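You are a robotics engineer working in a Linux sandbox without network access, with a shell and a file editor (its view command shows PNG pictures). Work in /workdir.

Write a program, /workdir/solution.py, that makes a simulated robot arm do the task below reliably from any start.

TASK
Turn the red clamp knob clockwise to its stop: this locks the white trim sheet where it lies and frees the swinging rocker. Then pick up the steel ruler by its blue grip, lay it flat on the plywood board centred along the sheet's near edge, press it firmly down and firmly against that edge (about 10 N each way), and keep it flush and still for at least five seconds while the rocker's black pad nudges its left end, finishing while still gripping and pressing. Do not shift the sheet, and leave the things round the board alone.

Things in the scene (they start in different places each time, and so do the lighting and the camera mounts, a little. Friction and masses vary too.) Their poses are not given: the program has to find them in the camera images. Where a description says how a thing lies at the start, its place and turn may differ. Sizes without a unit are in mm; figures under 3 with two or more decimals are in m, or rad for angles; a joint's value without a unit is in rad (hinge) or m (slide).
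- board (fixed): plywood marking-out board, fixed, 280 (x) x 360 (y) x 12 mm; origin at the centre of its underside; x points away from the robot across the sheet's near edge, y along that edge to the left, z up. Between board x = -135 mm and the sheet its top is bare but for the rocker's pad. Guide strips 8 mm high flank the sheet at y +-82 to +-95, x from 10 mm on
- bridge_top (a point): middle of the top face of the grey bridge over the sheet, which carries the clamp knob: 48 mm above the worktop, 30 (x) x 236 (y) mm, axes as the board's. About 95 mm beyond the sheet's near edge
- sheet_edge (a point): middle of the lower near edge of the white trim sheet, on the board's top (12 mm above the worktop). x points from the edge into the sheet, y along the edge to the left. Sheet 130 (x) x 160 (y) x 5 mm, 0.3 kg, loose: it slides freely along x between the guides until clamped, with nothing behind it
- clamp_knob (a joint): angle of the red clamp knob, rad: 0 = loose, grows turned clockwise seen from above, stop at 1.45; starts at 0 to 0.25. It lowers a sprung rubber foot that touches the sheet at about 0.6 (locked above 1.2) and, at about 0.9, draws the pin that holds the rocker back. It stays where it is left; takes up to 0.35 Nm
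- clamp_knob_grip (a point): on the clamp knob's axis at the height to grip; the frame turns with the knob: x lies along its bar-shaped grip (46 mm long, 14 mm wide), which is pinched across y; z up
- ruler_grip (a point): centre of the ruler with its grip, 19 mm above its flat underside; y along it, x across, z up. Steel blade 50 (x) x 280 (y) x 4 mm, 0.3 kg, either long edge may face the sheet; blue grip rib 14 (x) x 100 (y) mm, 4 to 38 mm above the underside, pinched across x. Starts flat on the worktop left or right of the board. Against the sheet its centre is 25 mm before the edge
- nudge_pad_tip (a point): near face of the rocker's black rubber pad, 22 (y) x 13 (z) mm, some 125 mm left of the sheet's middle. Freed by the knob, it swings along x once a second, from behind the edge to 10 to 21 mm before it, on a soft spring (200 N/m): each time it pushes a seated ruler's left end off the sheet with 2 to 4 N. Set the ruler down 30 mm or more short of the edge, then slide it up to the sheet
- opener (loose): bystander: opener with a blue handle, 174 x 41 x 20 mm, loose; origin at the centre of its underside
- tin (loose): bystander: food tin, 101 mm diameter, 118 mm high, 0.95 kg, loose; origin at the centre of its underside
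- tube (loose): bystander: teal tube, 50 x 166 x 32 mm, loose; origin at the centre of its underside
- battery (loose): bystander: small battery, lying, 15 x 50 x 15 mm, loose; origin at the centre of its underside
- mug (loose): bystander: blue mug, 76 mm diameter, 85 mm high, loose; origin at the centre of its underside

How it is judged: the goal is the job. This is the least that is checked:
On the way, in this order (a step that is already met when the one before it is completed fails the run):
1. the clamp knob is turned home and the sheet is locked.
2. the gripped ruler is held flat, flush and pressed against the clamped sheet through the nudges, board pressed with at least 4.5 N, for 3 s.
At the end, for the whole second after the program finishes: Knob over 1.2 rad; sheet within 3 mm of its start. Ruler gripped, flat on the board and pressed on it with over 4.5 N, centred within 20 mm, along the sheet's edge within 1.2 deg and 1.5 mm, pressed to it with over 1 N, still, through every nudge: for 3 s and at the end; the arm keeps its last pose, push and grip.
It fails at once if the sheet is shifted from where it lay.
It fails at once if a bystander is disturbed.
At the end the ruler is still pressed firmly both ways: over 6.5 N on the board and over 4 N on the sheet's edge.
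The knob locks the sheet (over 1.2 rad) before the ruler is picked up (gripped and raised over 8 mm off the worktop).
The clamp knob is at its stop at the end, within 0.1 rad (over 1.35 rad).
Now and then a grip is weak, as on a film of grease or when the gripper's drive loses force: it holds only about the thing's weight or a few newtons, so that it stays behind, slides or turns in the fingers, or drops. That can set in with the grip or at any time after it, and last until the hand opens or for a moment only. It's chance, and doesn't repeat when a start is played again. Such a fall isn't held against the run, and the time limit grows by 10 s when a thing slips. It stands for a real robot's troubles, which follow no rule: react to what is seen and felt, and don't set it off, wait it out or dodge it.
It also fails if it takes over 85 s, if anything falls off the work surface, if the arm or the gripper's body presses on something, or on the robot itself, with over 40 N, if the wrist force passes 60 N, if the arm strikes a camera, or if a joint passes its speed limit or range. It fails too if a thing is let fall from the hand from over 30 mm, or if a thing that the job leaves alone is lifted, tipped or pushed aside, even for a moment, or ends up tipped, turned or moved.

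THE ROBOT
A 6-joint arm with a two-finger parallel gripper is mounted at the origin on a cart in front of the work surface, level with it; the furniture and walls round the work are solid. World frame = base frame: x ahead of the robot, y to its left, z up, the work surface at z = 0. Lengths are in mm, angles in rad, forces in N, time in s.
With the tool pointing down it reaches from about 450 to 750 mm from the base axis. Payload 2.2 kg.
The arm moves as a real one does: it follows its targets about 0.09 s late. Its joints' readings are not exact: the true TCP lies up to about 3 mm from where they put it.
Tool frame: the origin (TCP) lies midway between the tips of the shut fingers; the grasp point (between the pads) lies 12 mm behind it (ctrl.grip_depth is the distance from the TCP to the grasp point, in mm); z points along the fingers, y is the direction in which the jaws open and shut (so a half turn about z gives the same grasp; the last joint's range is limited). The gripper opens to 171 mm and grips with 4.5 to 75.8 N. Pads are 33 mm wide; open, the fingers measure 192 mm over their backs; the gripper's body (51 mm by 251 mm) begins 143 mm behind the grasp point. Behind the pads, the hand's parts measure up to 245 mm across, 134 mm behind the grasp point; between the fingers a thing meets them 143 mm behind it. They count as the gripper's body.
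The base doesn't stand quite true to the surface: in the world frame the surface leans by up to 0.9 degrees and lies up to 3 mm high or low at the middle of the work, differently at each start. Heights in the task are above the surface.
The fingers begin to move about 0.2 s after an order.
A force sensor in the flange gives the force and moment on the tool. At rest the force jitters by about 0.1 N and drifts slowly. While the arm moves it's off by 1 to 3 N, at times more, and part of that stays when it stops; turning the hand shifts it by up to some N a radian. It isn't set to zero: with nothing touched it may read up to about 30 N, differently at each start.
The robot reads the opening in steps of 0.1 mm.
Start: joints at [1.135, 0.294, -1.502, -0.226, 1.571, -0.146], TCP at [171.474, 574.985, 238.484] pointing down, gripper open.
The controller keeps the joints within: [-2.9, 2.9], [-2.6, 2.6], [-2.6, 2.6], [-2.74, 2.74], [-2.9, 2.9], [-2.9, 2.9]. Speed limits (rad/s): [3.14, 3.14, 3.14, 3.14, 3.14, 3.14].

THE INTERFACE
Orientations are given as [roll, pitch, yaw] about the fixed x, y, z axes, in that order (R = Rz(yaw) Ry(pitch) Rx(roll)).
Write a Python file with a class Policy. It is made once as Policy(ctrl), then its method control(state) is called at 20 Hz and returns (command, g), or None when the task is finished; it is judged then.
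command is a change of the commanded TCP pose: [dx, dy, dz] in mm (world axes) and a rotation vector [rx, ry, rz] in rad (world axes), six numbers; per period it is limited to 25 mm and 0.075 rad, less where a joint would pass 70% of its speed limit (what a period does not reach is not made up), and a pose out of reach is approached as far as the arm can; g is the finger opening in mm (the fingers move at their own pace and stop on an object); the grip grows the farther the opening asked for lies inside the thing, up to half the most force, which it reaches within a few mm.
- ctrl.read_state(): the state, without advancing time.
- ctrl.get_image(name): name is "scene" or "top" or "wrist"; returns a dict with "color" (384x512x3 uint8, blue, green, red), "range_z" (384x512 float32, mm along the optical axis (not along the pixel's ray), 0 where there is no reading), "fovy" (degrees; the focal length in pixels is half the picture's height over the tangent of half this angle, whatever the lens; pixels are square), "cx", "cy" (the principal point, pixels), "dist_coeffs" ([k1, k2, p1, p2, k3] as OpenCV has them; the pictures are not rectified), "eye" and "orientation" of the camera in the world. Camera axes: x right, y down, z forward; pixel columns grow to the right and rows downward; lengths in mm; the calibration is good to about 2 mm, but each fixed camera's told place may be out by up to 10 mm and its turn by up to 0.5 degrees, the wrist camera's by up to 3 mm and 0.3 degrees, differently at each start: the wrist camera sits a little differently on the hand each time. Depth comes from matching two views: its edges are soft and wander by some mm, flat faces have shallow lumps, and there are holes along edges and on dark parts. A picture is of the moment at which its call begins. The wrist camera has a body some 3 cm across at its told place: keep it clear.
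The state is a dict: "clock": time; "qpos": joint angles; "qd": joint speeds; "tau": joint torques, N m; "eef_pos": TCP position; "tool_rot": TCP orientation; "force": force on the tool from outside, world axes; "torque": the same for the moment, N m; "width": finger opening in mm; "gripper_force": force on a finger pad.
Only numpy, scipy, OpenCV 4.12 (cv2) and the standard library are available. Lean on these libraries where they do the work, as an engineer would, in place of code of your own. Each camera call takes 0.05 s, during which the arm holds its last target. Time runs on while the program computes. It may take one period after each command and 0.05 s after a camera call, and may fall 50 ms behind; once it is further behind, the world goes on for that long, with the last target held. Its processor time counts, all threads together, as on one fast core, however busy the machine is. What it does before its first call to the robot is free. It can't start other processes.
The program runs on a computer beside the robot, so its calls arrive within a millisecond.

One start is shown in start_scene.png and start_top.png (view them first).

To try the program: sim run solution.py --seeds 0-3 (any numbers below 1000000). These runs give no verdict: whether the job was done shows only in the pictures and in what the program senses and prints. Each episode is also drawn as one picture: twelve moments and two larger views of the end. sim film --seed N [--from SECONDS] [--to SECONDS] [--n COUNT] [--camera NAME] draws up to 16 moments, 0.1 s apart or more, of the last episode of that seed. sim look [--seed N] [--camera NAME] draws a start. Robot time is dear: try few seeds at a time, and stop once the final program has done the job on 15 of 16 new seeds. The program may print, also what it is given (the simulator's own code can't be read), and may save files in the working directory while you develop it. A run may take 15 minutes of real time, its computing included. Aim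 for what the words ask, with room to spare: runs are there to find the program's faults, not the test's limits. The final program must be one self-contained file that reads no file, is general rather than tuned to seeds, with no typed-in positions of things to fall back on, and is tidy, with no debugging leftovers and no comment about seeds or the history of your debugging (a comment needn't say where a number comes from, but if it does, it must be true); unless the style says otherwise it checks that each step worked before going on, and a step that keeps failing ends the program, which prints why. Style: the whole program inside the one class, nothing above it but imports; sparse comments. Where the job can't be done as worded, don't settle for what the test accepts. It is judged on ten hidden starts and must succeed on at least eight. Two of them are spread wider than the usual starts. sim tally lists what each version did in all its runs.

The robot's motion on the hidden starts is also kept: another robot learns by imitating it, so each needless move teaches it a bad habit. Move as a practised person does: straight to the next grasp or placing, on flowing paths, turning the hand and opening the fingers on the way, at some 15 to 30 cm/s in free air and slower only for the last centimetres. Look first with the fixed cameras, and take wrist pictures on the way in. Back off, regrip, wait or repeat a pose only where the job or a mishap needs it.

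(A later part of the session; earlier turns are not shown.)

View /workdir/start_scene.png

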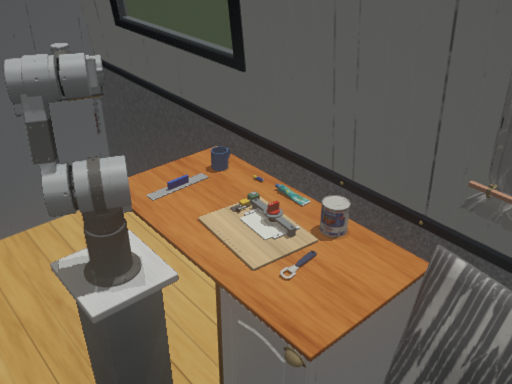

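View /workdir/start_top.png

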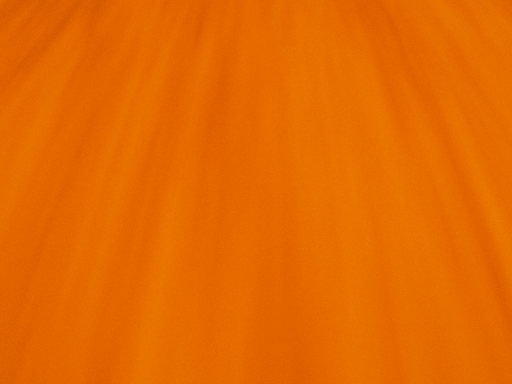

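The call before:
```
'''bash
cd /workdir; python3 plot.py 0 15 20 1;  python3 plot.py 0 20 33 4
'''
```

```text
carry          15.01 [449.88 -73.26  43.62] [ 0.74 -0.13 80.48] e [ -4.3 -32.7   1.6] F [ 1.4 -2.5 -3.6] M [0.66 0.38 0.01] w13.9 g38 
carry          15.06 [451.49 -63.68  43.62] [ 0.74 -0.14 80.48] e [ -3.7 -29.4   1.6] F [ 1.6 -1.1 -3.1] M [0.29 0.44 0.01] w13.9 g38 
carry/follow   15.11 [452.82 -56.06  43.54] [ 0.74 -0.14 80.47] e [ -3.  -24.9   1.7] F [ 1.7 -0.8 -2.9] M [0.24 0.47 0.02] w13.9 g38 
carry/follow   15.21 [454.12 -50.52  42.89] [ 0.72 -0.11 80.46] e [ -1.5 -13.1   2.3] F [ 2.1  1.7 -3.2] M [0.04 0.51 0.04] w13.9 g38 
carry/follow   15.26 [455.5  -46.96  41.27] [ 0.69 -0.03 80.43] e [ -2.4 -14.7   4.1] F [ 0.9 -6.6 -3.5] M [ 1.21  0.34 -0.01] w13.9 g38 
carry/follow   15.31 [456.77 -45.08  38.59] [ 0.64  0.07 80.4 ] e [ -2.4 -10.    6.4] F [ 1.4 -0.7 -2.9] M [0.33 0.35 0.01] w13.9 g38 
carry/follow   15.36 [457.66 -44.4   35.1 ] [ 0.6   0.15 80.37] e [-2.3 -5.2  8.5] F [ 1.7 -0.7 -3.3] M [0.38 0.53 0.02] w13.9 g38 
carry/follow   15.41 [458.04 -44.34  31.32] [ 0.58  0.18 80.36] e [-1.3 -2.4 10.1] F [ 1.6 -1.4 -2.4] M [0.47 0.49 0.01] w13.9 g38 
carry/follow   15.46 [458.09 -44.34  27.83] [ 0.58  0.19 80.35] e [ 0.2 -1.  10.6] F [ 2.5 -0.4 -1.8] M [0.18 0.64 0.  ] w13.9 g38 
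carry/follow   15.51 [458.09 -44.34  25.16] [ 0.58  0.19 80.35] e [ 0.8 -0.7  9.3] F [ 2.8 -2.  -2.9] M [0.52 0.67 0.01] w13.9 g38 
carry/follow   15.56 [458.09 -44.34  23.53] [ 0.58  0.19 80.35] e [ 0.3 -0.7  6.4] F [ 2.2 -2.8 -3.5] M [0.71 0.61 0.02] w13.9 g38 
carry/follow   15.61 [458.09 -44.34  22.88] [ 0.58  0.19 80.35] e [-0.3 -0.6  3. ] F [ 2.6 -1.8 -4. ] M [0.47 0.69 0.  ] w13.9 g38 
carry/touch    15.66 [458.09 -44.34  22.55] [ 0.58  0.19 80.35] e [-0.7 -0.5  0.7] F [ 0.7 -0.4 -2.3] M [-0.    0.21  0.  ] w13.9 g38 
carry/touch    15.71 [458.09 -44.34  22.3 ] [ 0.58  0.19 80.35] e [-1.  -0.3 -0.5] F [ 0.1  0.5 -0.7] M [-0.19  0.06  0.  ] w13.9 g38 
carry/touch    15.76 [458.09 -44.34  22.05] [ 0.58  0.19 80.35] e [-0.7 -0.4 -0.4] F [ 0.1  0.3 -0.6] M [-0.13  0.09 -0.01] w13.9 g38 
carry/touch    15.81 [458.09 -44.34  21.8 ] [ 0.58  0.19 80.35] e [ 0.  -0.5  0.4] F [-0.6 -0.3  0.2] M [ 0.08 -0.16  0.  ] w13.9 g38 
carry/touch    15.86 [458.09 -44.34  21.55] [ 0.58  0.19 80.35] e [ 0.7 -0.6  1.1] F [-0.8 -0.2  0.5] M [ 0.02 -0.25  0.01] w13.9 g38 
carry/touch    15.91 [458.09 -44.34  21.3 ] [ 0.58  0.19 80.35] e [ 0.8 -0.6  1.4] F [-1.1  0.4  0.3] M [-0.15 -0.3  -0.01] w13.9 g38 
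carry/touch    15.96 [458.09 -44.34  21.05] [ 0.58  0.19 80.35] e [ 0.7 -0.5  1.4] F [-0.7  0.3  0.2] M [-0.1  -0.19 -0.01] w13.9 g38 
carry/touch    16.01 [458.09 -44.34  20.8 ] [ 0.58  0.19 80.35] e [ 0.5 -0.4  1.2] F [-0.8  0.3  0.2] M [-0.09 -0.22 -0.  ] w13.9 g38 
carry/touch    16.06 [458.09 -44.34  20.55] [ 0.58  0.19 80.35] e [ 0.3 -0.3  1.1] F [-0.2 -0.2 -0.2] M [ 0.05 -0.05  0.  ] w13.9 g38 
carry/touch    16.11 [458.09 -44.34  20.3 ] [ 0.58  0.19 80.35] e [ 0.3 -0.2  1. ] F [-0.6 -0.2 -0.3] M [ 0.07 -0.16 -0.  ] w13.9 g38 
carry/touch    16.16 [458.09 -44.34  20.05] [ 0.58  0.19 80.35] e [ 0.2 -0.2  0.9] F [-0.5  0.1 -0.3] M [-0.03 -0.14 -0.01] w13.9 g38 
carry/touch    16.21 [458.09 -44.34  19.8 ] [ 0.58  0.19 80.35] e [ 0.1 -0.2  0.8] F [-0.6 -0.4 -0.3] M [ 0.11 -0.17  0.  ] w13.9 g38 
carry/touch    16.26 [458.09 -44.34  19.55] [ 0.58  0.19 80.35] e [ 0.1 -0.2  0.8] F [-0.4 -0.1  0.2] M [ 0.01 -0.11 -0.  ] w13.9 g38 
carry/touch    16.31 [458.09 -44.34  19.3 ] [ 0.58  0.19 80.35] e [ 0.2 -0.2  0.8] F [-1.  -0.5  1.3] M [ 0.04 -0.19 -0.01] w13.9 g38 
carry/touch    16.36 [458.09 -44.34  19.05] [ 0.58  0.19 80.35] e [ 0.4 -0.3  1. ] F [-1.2 -0.1  2.8] M [-0.11 -0.18 -0.01] w13.9 g38 
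press          16.41 [458.53 -44.42  19.25] [ 0.58  0.19 80.35] e [ 0.3 -0.4  0.8] F [-1.7 -0.1  4.2] M [-0.06 -0.23 -0.02] w13.9 g38 
press          16.46 [459.22 -44.53  19.22] [ 0.58  0.19 80.35] e [-0.1 -0.3  0.9] F [-2.  -0.   7.3] M [-0.02 -0.03  0.  ] w13.9 g38 
press          16.51 [460.16 -44.69  19.21] [ 0.58  0.19 80.35] e [-0.9 -0.2  0.9] F [-2.8  0.5  9.5] M [-0.1  -0.04  0.01] w13.9 g38 
press          16.56 [461.34 -44.89  19.19] [ 0.58  0.19 80.35] e [-1.8 -0.   0.9] F [-3.3  0.   9.4] M [-0.01 -0.13  0.01] w13.9 g38 
press          16.61 [462.63 -45.11  19.17] [ 0.58  0.19 80.35] e [-2.4  0.1  0.9] F [-2.8  0.4  8.7] M [-0.11 -0.03  0.02] w13.9 g38 
press          16.66 [463.91 -45.33  19.15] [ 0.58  0.19 80.35] e [-2.6  0.1  0.9] F [-3.2  0.3  9. ] M [-0.09 -0.16  0.01] w13.9 g38 
press          16.71 [465.19 -45.55  19.14] [ 0.58  0.19 80.35] e [-2.6  0.1  1. ] F [-3.   0.7  9.1] M [-0.18 -0.09  0.01] w13.9 g38 
press          16.76 [466.47 -45.77  19.12] [ 0.58  0.19 80.35] e [-2.6  0.1  0.9] F [-3.2  0.6  9. ] M [-0.15 -0.13  0.  ] w13.9 g38 
press          16.81 [467.75 -45.99  19.1 ] [ 0.58  0.19 80.35] e [-2.6  0.1  0.9] F [-3.2  0.4  9.4] M [-0.1  -0.09  0.01] w13.9 g38 
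press          16.86 [469.03 -46.21  19.09] [ 0.58  0.19 80.35] e [-2.5  0.1  1. ] F [-2.9  0.1 10.2] M [0.   0.03 0.01] w13.9 g38 
press          16.91 [470.31 -46.42  19.08] [ 0.58  0.19 80.35] e [-2.5  0.   1. ] F [-2.7 -0.4 10.2] M [0.13 0.11 0.02] w13.9 g38 
press          16.96 [471.6  -46.64  19.08] [ 0.58  0.19 80.35] e [-2.4  0.1  1. ] F [-3.6 -0.5 10.1] M [ 0.15 -0.15  0.01] w13.9 g38 
press          17.01 [472.88 -46.86  19.07] [ 0.58  0.19 80.35] e [-2.5  0.   1. ] F [-3.1 -0.6 10.8] M [0.18 0.02 0.02] w13.9 g38 
press          17.06 [474.16 -47.08  19.07] [ 0.58  0.19 80.35] e [-2.4  0.1  1. ] F [-3.1  0.4 11.2] M [-0.06  0.05  0.01] w13.9 g38 
press          17.11 [475.44 -47.3   19.07] [ 0.58  0.19 80.35] e [-2.4  0.   1. ] F [-3.5  0.4 11.7] M [-0.06 -0.05  0.  ] w13.9 g38 
press          17.16 [476.72 -47.52  19.07] [ 0.58  0.19 80.35] e [-2.4  0.   1. ] F [-3.8  0.3 11.1] M [-0.04 -0.13  0.02] w13.9 g38 
press          17.21 [478.   -47.73  19.07] [ 0.58  0.19 80.35] e [-2.4  0.   1. ] F [-3.4  0.3 10.6] M [-0.01 -0.    0.01] w13.9 g38 
press          17.26 [479.29 -47.95  19.06] [ 0.58  0.19 80.35] e [-2.4  0.   1. ] F [-3.5 -0.1 11. ] M [ 0.07 -0.04  0.01] w13.9 g38 
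press          17.31 [480.57 -48.17  19.06] [ 0.58  0.19 80.35] e [-2.4  0.1  1. ] F [-4.2  0.1 11.1] M [ 0.03 -0.22  0.01] w13.9 g38 
press          17.36 [481.85 -48.39  19.06] [ 0.58  0.19 80.35] e [-2.4  0.   1. ] F [-3.9 -0.3 11.2] M [ 0.15 -0.12  0.01] w13.9 g38 
press          17.41 [483.13 -48.61  19.06] [ 0.58  0.19 80.35] e [-2.4  0.   1. ] F [-3.3 -0.3 11.1] M [0.13 0.05 0.02] w13.9 g38 
press          17.46 [484.41 -48.83  19.06] [ 0.58  0.19 80.35] e [-2.4  0.1  1. ] F [-4.1 -0.3 11.3] M [ 0.11 -0.15  0.02] w13.9 g38 
press          17.51 [485.44 -49.    19.07] [ 0.58  0.19 80.35] e [-2.2 -0.1  1. ] F [-4.9 -0.6 12.5] M [ 0.27 -0.07  0.11] w13.9 g38 
press          17.56 [486.23 -49.14  19.09] [ 0.58  0.19 80.35] e [-1.8 -0.1  1. ] F [-6.6  0.2 13.6] M [ 0.08 -0.23  0.21] w13.9 g38 
press          17.61 [486.85 -49.24  19.12] [ 0.58  0.19 80.35] e [-1.2 -0.3  1. ] F [-7.   1.1 14.7] M [-0.13 -0.21  0.26] w13.9 g38 
press          17.66 [487.35 -49.33  19.15] [ 0.58  0.19 80.35] e [-0.8 -0.3  1. ] F [-7.1  0.4 14.8] M [ 0.04 -0.24  0.28] w13.9 g38 
press          17.71 [487.76 -49.4   19.18] [ 0.58  0.19 80.35] e [-0.5 -0.3  0.9] F [-6.4  0.3 14.1] M [ 0.04 -0.25  0.24] w13.9 g38 
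press          17.76 [488.11 -49.46  19.2 ] [ 0.58  0.19 80.35] e [-0.3 -0.3  0.9] F [-5.2  0.5 12.7] M [-0.06 -0.21  0.16] w13.9 g38 
press          17.81 [488.41 -49.51  19.2 ] [ 0.58  0.19 80.35] e [-0.  -0.4  0.9] F [-3.5  0.5 10.7] M [-0.12 -0.11  0.05] w13.9 g38 
press          17.86 [488.66 -49.55  19.2 ] [ 0.58  0.19 80.35] e [ 0.1 -0.4  0.9] F [-3.5  0.9 10.7] M [-0.19 -0.05  0.02] w13.9 g38 
press          17.91 [488.86 -49.58  19.2 ] [ 0.58  0.19 80.35] e [ 0.2 -0.4  0.9] F [-3.6  0.5 10.8] M [-0.09 -0.09  0.01] w13.9 g38 
press          17.96 [489.05 -49.62  19.2 ] [ 0.58  0.19 80.35] e [ 0.3 -0.4  0.9] F [-3.3  0.2 11.1] M [-0.01 -0.01  0.02] w13.9 g38 
press          18.01 [489.25 -49.65  19.21] [ 0.58  0.19 80.35] e [ 0.4 -0.4  0.9] F [-3.3  0.2 11.6] M [ 0.   -0.01  0.01] w13.9 g38 
press          18.06 [489.45 -49.68  19.21] [ 0.58  0.19 80.35] e [ 0.3 -0.4  0.9] F [-3.1  0.2 11.2] M [-0.01  0.06  0.01] w13.9 g38 
press          18.11 [489.64 -49.72  19.22] [ 0.58  0.19 80.35] e [ 0.3 -0.4  0.9] F [-3.2  0.4 11.4] M [-0.06  0.03  0.02] w13.9 g38 
press          18.16 [489.84 -49.75  19.23] [ 0.58  0.19 80.35] e [ 0.3 -0.4  0.9] F [-3.2  0.3 11.3] M [-0.04  0.    0.01] w13.9 g38 
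press          18.21 [490.04 -49.79  19.23] [ 0.58  0.19 80.35] e [ 0.3 -0.5  0.9] F [-3.9  0.3 10.9] M [-0.05 -0.18  0.03] w13.9 g38 
press          18.26 [490.24 -49.82  19.23] [ 0.58  0.19 80.35] e [ 0.3 -0.4  0.9] F [-3.5  0.  11.2] M [ 0.04 -0.06  0.02] w13.9 g38 
press          18.31 [490.43 -49.85  19.24] [ 0.58  0.19 80.35] e [ 0.3 -0.4  0.9] F [-3.7 -0.3 11.7] M [ 0.14 -0.06  0.05] w13.9 g38 
press          18.36 [490.6  -49.88  19.27] [ 0.58  0.19 80.35] e [ 0.3 -0.4  0.9] F [-5.6  0.3 13.9] M [ 0.07 -0.09  0.07] w13.9 g38 
press          18.41 [490.73 -49.9   19.31] [ 0.58  0.19 80.36] e [ 0.2 -0.4  0.8] F [-7.3  0.3 16.1] M [ 0.16 -0.1   0.19] w13.9 g38 
press          18.46 [490.81 -49.92  19.38] [ 0.58  0.19 80.36] e [ 0.1 -0.4  0.7] F [-9.9  0.7 18.8] M [ 0.15 -0.21  0.23] w13.9 g38 
press          18.51 [490.87 -49.93  19.46] [ 0.58  0.19 80.37] e [ 0.1 -0.4  0.6] F [-11.3   1.1  20.5] M [ 0.11 -0.25  0.22] w13.9 g38 
press          18.56 [490.9  -49.93  19.55] [ 0.58  0.19 80.37] e [ 0.  -0.4  0.5] F [-12.4   1.   21.5] M [ 0.19 -0.35  0.22] w13.9 g38 
press          18.61 [490.92 -49.94  19.64] [ 0.58  0.19 80.37] e [ 0.  -0.4  0.5] F [-12.9   0.8  22.3] M [ 0.27 -0.36  0.21] w13.9 g38 
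press          18.66 [490.94 -49.94  19.74] [ 0.58  0.19 80.38] e [ 0.  -0.4  0.4] F [-12.8   1.2  22.3] M [ 0.16 -0.24  0.23] w13.9 g38 
press          18.71 [490.96 -49.94  19.84] [ 0.58  0.19 80.38] e [-0.  -0.4  0.3] F [-13.2   1.4  23.4] M [ 0.11 -0.32  0.21] w13.9 g38 
press          18.76 [490.97 -49.94  19.94] [ 0.58  0.19 80.38] e [-0.  -0.4  0.1] F [-13.5   1.4  23.6] M [ 0.11 -0.39  0.2 ] w13.9 g38 
press          18.81 [490.99 -49.95  20.04] [ 0.58  0.19 80.39] e [-0.1 -0.4  0. ] F [-12.7   1.1  23.2] M [ 0.15 -0.3   0.21] w13.9 g38 
press          18.86 [491.05 -49.96  20.13] [ 0.58  0.19 80.39] e [-0.1 -0.4 -0. ] F [-11.2   0.9  20.6] M [ 0.08 -0.34  0.22] w13.9 g38 
press          18.91 [491.14 -49.97  20.18] [ 0.58  0.19 80.39] e [-0.2 -0.4 -0.1] F [-9.3  0.2 18. ] M [ 0.16 -0.27  0.21] w13.9 g38 
press          18.96 [491.24 -49.99  20.24] [ 0.58  0.19 80.4 ] e [-0.3 -0.3 -0.1] F [-8.8 -0.  17. ] M [ 0.2  -0.33  0.22] w13.9 g38 
press          19.01 [491.34 -50.01  20.29] [ 0.58  0.19 80.4 ] e [-0.4 -0.3 -0.2] F [-9.3  0.2 16.7] M [ 0.14 -0.38  0.2 ] w13.9 g38 
press          19.06 [491.42 -50.02  20.35] [ 0.58  0.19 80.41] e [-0.5 -0.3 -0.2] F [-10.1   0.2  18.1] M [ 0.19 -0.44  0.22] w13.9 g38 
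press          19.11 [491.49 -50.03  20.41] [ 0.58  0.19 80.41] e [-0.5 -0.3 -0.3] F [-10.5   0.3  18.7] M [ 0.2  -0.35  0.2 ] w13.9 g38 
press          19.16 [491.55 -50.04  20.48] [ 0.58  0.19 80.41] e [-0.6 -0.3 -0.3] F [-11.    0.7  18.7] M [ 0.11 -0.43  0.2 ] w13.9 g38 
press          19.21 [491.61 -50.05  20.54] [ 0.58  0.19 80.41] e [-0.7 -0.3 -0.4] F [-10.9   0.6  18. ] M [ 0.13 -0.45  0.19] w13.9 g38 
press          19.26 [491.68 -50.06  20.59] [ 0.58  0.19 80.42] e [-0.7 -0.3 -0.5] F [-10.7   0.7  17.6] M [ 0.06 -0.48  0.19] w13.9 g38 
press          19.31 [491.75 -50.08  20.65] [ 0.58  0.19 80.42] e [-0.8 -0.2 -0.5] F [-10.5   0.5  17.2] M [ 0.09 -0.44  0.19] w13.9 g38 
press          19.36 [491.81 -50.09  20.69] [ 0.58  0.19 80.42] e [-0.9 -0.2 -0.6] F [-11.    0.4  16.5] M [ 0.12 -0.57  0.18] w13.9 g38 
press          19.41 [491.87 -50.1   20.75] [ 0.58  0.19 80.42] e [-0.9 -0.2 -0.6] F [-10.8   0.6  17.2] M [ 0.09 -0.51  0.17] w13.9 g38 
press          19.46 [491.94 -50.11  20.8 ] [ 0.58  0.19 80.42] e [-1.  -0.2 -0.7] F [-11.    0.6  17.2] M [ 0.08 -0.5   0.17] w13.9 g38 
press          19.51 [492.   -50.12  20.85] [ 0.58  0.19 80.42] e [-1.1 -0.2 -0.7] F [-10.9   0.3  17. ] M [ 0.16 -0.46  0.16] w13.9 g38 
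press          19.56 [492.07 -50.13  20.9 ] [ 0.58  0.19 80.42] e [-1.1 -0.2 -0.8] F [-10.7   0.6  17.1] M [ 0.08 -0.4   0.17] w13.9 g38 
press          19.61 [492.13 -50.14  20.95] [ 0.58  0.19 80.42] e [-1.2 -0.2 -0.8] F [-10.8   0.8  16.6] M [ 0.03 -0.42  0.17] w13.9 g38 
press          19.66 [492.19 -50.15  21.  ] [ 0.58  0.19 80.42] e [-1.2 -0.2 -0.8] F [-11.2   1.   16.9] M [-0.04 -0.49  0.16] w13.9 g38 
press          19.71 [492.24 -50.16  21.06] [ 0.58  0.19 80.43] e [-1.3 -0.2 -0.9] F [-11.3   0.8  17.1] M [ 0.03 -0.48  0.16] w13.9 g38 
press          19.76 [492.3  -50.17  21.1 ] [ 0.58  0.19 80.43] e [-1.4 -0.2 -0.9] F [-11.    0.8  16.3] M [ 0.03 -0.41  0.17] w13.9 g38 
press          19.81 [492.37 -50.18  21.15] [ 0.58  0.19 80.43] e [-1.4 -0.2 -1. ] F [-10.7   0.8  16.3] M [ 0.02 -0.32  0.17] w13.9 g38 
press          19.86 [492.43 -50.19  21.2 ] [ 0.58  0.19 80.43] e [-1.5 -0.2 -1.1] F [-10.9   0.7  16.7] M [ 0.04 -0.38  0.16] w13.9 g38 
press          19.91 [492.48 -50.2   21.24] [ 0.58  0.19 80.43] e [-1.6 -0.1 -1.1] F [-11.3   0.7  16.4] M [ 0.07 -0.43  0.16] w13.9 g38 
press          19.96 [492.53 -50.21  21.29] [ 0.58  0.19 80.43] e [-1.6 -0.1 -1.1] F [-11.4   0.8  16.7] M [ 0.03 -0.44  0.16] w13.9 g38 
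press          20.01 [492.58 -50.22  21.34] [ 0.58  0.19 80.43] e [-1.6 -0.1 -1.2] F [-11.7   0.9  16.2] M [ 0.02 -0.51  0.15] w13.9 g38 
press          20.21 [492.8  -50.26  21.51] [ 0.58  0.19 80.43] e [-1.9 -0.1 -1.3] F [-11.5   1.   15.8] M [-0.03 -0.42  0.16] w13.9 g38 
press          20.41 [492.97 -50.29  21.68] [ 0.58  0.19 80.43] e [-2.  -0.  -1.5] F [-11.9   1.1  15.6] M [-0.07 -0.51  0.16] w13.9 g38 
press          20.61 [493.18 -50.32  21.83] [ 0.58  0.19 80.43] e [-2.2 -0.  -1.6] F [-11.6   0.8  15.3] M [ 0.04 -0.39  0.15] w13.9 g38 
press          20.81 [493.35 -50.35  21.98] [ 0.58  0.19 80.43] e [-2.4  0.  -1.7] F [-12.2   0.9  15. ] M [ 0.04 -0.44  0.15] w13.9 g38 
press          21.01 [493.51 -50.38  22.12] [ 0.58  0.19 80.43] e [-2.5  0.  -1.9] F [-12.2   0.9  14.6] M [ 0.02 -0.42  0.14] w13.9 g38 
press          21.21 [493.66 -50.4   22.24] [ 0.58  0.19 80.43] e [-2.7  0.1 -2. ] F [-12.3   0.8  14.3] M [ 0.04 -0.43  0.14] w13.9 g38 
press          21.41 [493.8  -50.43  22.37] [ 0.58  0.19 80.43] e [-2.8  0.1 -2.1] F [-12.6   1.3  14.7] M [-0.1  -0.49  0.14] w13.9 g38 
press          21.61 [493.94 -50.45  22.47] [ 0.58  0.19 80.43] e [-3.   0.1 -2.2] F [-12.4   1.   13.6] M [-0.01 -0.42  0.15] w13.9 g38 
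press          21.81 [494.06 -50.47  22.58] [ 0.58  0.19 80.43] e [-3.1  0.2 -2.3] F [-12.6   1.   13.8] M [ 0.   -0.4   0.13] w13.9 g38 
press          22.01 [494.18 -50.49  22.68] [ 0.58  0.19 80.43] e [-3.2  0.1 -2.4] F [-12.6   1.1  13.7] M [-0.03 -0.36  0.13] w13.9 g38 
press          22.21 [494.3  -50.51  22.77] [ 0.58  0.19 80.43] e [-3.4  0.2 -2.5] F [-12.4   0.9  13.3] M [ 0.04 -0.29  0.12] w13.9 g38 
press          22.41 [494.4  -50.53  22.86] [ 0.58  0.19 80.43] e [-3.5  0.2 -2.6] F [-12.5   1.2  13.3] M [-0.06 -0.27  0.11] w13.9 g38 
press          22.61 [494.5  -50.54  22.95] [ 0.58  0.19 80.43] e [-3.5  0.2 -2.6] F [-13.1   1.3  13.1] M [-0.06 -0.43  0.12] w13.9 g38 
press          22.81 [494.58 -50.56  23.03] [ 0.58  0.19 80.43] e [-3.6  0.2 -2.7] F [-13.2   1.1  12.9] M [-0.02 -0.44  0.12] w13.9 g38 
press          23.01 [494.66 -50.57  23.1 ] [ 0.58  0.19 80.43] e [-3.7  0.2 -2.8] F [-13.    1.4  12.8] M [-0.1  -0.36  0.13] w13.9 g38 
press          23.21 [494.75 -50.59  23.16] [ 0.58  0.19 80.43] e [-3.8  0.2 -2.8] F [-12.8   1.1  12.4] M [-0.03 -0.31  0.11] w13.9 g38 
press          23.41 [494.83 -50.6   23.23] [ 0.58  0.19 80.43] e [-3.8  0.2 -2.9] F [-13.4   1.2  12.7] M [-0.03 -0.4   0.13] w13.9 g38 
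press          23.61 [494.91 -50.61  23.29] [ 0.58  0.19 80.43] e [-3.9  0.3 -3. ] F [-13.1   1.2  12.2] M [-0.04 -0.35  0.12] w13.9 g38 
press          23.81 [494.97 -50.63  23.35] [ 0.58  0.19 80.43] e [-4.   0.3 -3. ] F [-13.5   1.1  12.4] M [-0.01 -0.4   0.14] w13.9 g38 
press          24.01 [495.04 -50.64  23.4 ] [ 0.58  0.19 80.43] e [-4.1  0.3 -3.1] F [-13.6   0.8  12.3] M [ 0.05 -0.47  0.12] w13.9 g38 
press          24.21 [495.1  -50.65  23.45] [ 0.58  0.19 80.43] e [-4.2  0.3 -3.1] F [-13.3   1.1  11.8] M [-0.01 -0.32  0.13] w13.9 g38 
press          24.41 [495.15 -50.66  23.49] [ 0.58  0.19 80.43] e [-4.2  0.3 -3.1] F [-13.5   1.3  12.1] M [-0.07 -0.35  0.12] w13.9 g38 
press          24.61 [495.21 -50.67  23.54] [ 0.58  0.19 80.43] e [-4.3  0.3 -3.2] F [-13.1   1.2  12. ] M [-0.03 -0.24  0.12] w13.9 g38 
press          24.81 [495.24 -50.67  23.58] [ 0.58  0.19 80.43] e [-4.3  0.4 -3.2] F [-13.8   1.   11.9] M [ 0.   -0.4   0.11] w13.9 g38 
press          25.01 [495.28 -50.68  23.62] [ 0.58  0.19 80.43] e [-4.3  0.3 -3.2] F [-13.8   1.1  11.8] M [-0.02 -0.44  0.11] w13.9 g38 
press          25.21 [495.33 -50.69  23.65] [ 0.58  0.19 80.43] e [-4.4  0.3 -3.3] F [-13.5   1.3  11.8] M [-0.06 -0.33  0.12] w13.9 g38 
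press          25.41 [495.36 -50.69  23.69] [ 0.58  0.19 80.43] e [-4.4  0.4 -3.3] F [-13.9   1.4  11.9] M [-0.08 -0.36  0.11] w13.9 g38 
press          25.61 [495.39 -50.7   23.71] [ 0.58  0.19 80.43] e [-4.4  0.3 -3.3] F [-12.9   0.9  10.9] M [ 0.01 -0.28  0.13] w13.9 g38 
press          25.81 [495.39 -50.7   23.71] [ 0.58  0.19 80.43] e [-4.4  0.4 -3.3] F [-13.2   1.   11.2] M [-0.   -0.3   0.11] w13.9 g38 
press          26.01 [495.39 -50.7   23.71] [ 0.58  0.19 80.43] e [-4.4  0.3 -3.3] F [-13.3   0.8  11. ] M [ 0.07 -0.31  0.12] w13.9 g38 
press          26.21 [495.39 -50.7   23.71] [ 0.58  0.19 80.43] e [-4.4  0.4 -3.3] F [-13.3   0.9  11.1] M [ 0.03 -0.31  0.12] w13.9 g38 
press          26.41 [495.39 -50.7   23.71] [ 0.58  0.19 80.43] e [-4.4  0.4 -3.3] F [-13.4   1.   11. ] M [ 0.02 -0.35  0.12] w13.9 g38 
press          26.61 [495.4  -50.7   23.71] [ 0.58  0.19 80.43] e [-4.4  0.4 -3.3] F [-13.1   0.7  11.2] M [ 0.11 -0.24  0.11] w13.9 g38 
press          26.81 [495.4  -50.7   23.71] [ 0.58  0.19 80.43] e [-4.4  0.4 -3.3] F [-13.3   0.7  11.1] M [ 0.1  -0.33  0.11] w13.9 g38 
press          27.01 [495.4  -50.7   23.71] [ 0.58  0.19 80.43] e [-4.4  0.4 -3.4] F [-13.1   0.7  11.2] M [ 0.08 -0.28  0.13] w13.9 g38 
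press          27.21 [495.4  -50.7   23.71] [ 0.58  0.19 80.43] e [-4.4  0.3 -3.3] F [-13.7   0.9  11. ] M [ 0.04 -0.44  0.11] w13.9 g38 
press          27.41 [495.4  -50.7   23.71] [ 0.58  0.19 80.43] e [-4.4  0.4 -3.3] F [-13.5   0.6  11.5] M [ 0.12 -0.38  0.13] w13.9 g38 
press          27.61 [495.4  -50.7   23.71] [ 0.58  0.19 80.43] e [-4.4  0.3 -3.3] F [-13.5   0.8  11.1] M [ 0.07 -0.39  0.11] w13.9 g38 
press          27.81 [495.41 -50.7   23.71] [ 0.58  0.19 80.43] e [-4.4  0.4 -3.3] F [-13.1   1.   11.3] M [-0.   -0.25  0.12] w13.9 g38 
press          28.01 [495.41 -50.7   23.71] [ 0.58  0.19 80.43] e [-4.4  0.3 -3.3] F [-13.5   0.5  11.1] M [ 0.16 -0.36  0.12] w13.9 g38 
press          28.21 [495.41 -50.7   23.71] [ 0.58  0.19 80.43] e [-4.4  0.4 -3.3] F [-13.2   1.2  11. ] M [-0.05 -0.27  0.12] w13.9 g38 
press          28.41 [495.41 -50.7   23.72] [ 0.58  0.19 80.43] e [-4.4  0.4 -3.3] F [-13.3   0.9  11.3] M [ 0.02 -0.31  0.12] w13.9 g38 
press          28.61 [495.41 -50.7   23.72] [ 0.58  0.19 80.43] e [-4.4  0.3 -3.3] F [-13.5   0.9  11.1] M [ 0.03 -0.37  0.12] w13.9 g38 
press          28.81 [495.41 -50.7   23.72] [ 0.58  0.19 80.43] e [-4.4  0.4 -3.3] F [-13.3   1.2  11.4] M [-0.03 -0.31  0.12] w13.9 g38 
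press          29.01 [495.42 -50.7   23.72] [ 0.58  0.19 80.43] e [-4.5  0.4 -3.4] F [-13.2   1.3  11.2] M [-0.07 -0.28  0.12] w13.9 g38 
press          29.21 [495.42 -50.7   23.72] [ 0.58  0.19 80.43] e [-4.4  0.4 -3.3] F [-13.3   1.1  11.1] M [-0.01 -0.3   0.11] w13.9 g38 
press          29.41 [495.42 -50.7   23.72] [ 0.58  0.19 80.43] e [-4.4  0.4 -3.3] F [-13.4   0.7  11.5] M [ 0.09 -0.34  0.12] w13.9 g38 
press          29.61 [495.42 -50.7   23.72] [ 0.58  0.19 80.43] e [-4.4  0.4 -3.3] F [-13.1   1.   11.1] M [ 0.   -0.24  0.12] w13.9 g38 
press          29.81 [495.42 -50.7   23.72] [ 0.58  0.19 80.43] e [-4.4  0.4 -3.3] F [-13.6   1.3  11.7] M [-0.05 -0.34  0.11] w13.9 g38 
press          30.01 [495.42 -50.7   23.72] [ 0.58  0.19 80.43] e [-4.5  0.3 -3.3] F [-13.6   1.   11.7] M [ 0.03 -0.32  0.12] w13.9 g38 
press          30.21 [495.42 -50.7   23.73] [ 0.58  0.19 80.43] e [-4.4  0.4 -3.3] F [-13.7   1.   11.4] M [ 0.03 -0.37  0.11] w13.9 g38 
press          30.41 [495.42 -50.7   23.73] [ 0.58  0.19 80.43] e [-4.5  0.4 -3.4] F [-13.7   1.   11.5] M [ 0.05 -0.34  0.12] w13.9 g38 
press          30.61 [495.42 -50.7   23.73] [ 0.58  0.19 80.43] e [-4.4  0.4 -3.3] F [-13.6   1.   11.6] M [ 0.03 -0.34  0.12] w13.9 g38 
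press          30.81 [495.42 -50.7   23.74] [ 0.58  0.19 80.43] e [-4.4  0.4 -3.4] F [-14.    1.2  11.9] M [-0.01 -0.43  0.13] w13.9 g38 
press          31.01 [495.42 -50.7   23.74] [ 0.58  0.19 80.43] e [-4.5  0.4 -3.4] F [-13.5   1.1  11.5] M [ 0.01 -0.27  0.12] w13.9 g38 
               31.21 [495.42 -50.7   23.75] [ 0.58  0.19 80.43] e [-4.5  0.4 -3.4] F [-13.9   1.   11.5] M [ 0.03 -0.4   0.13] w13.9 g38
```

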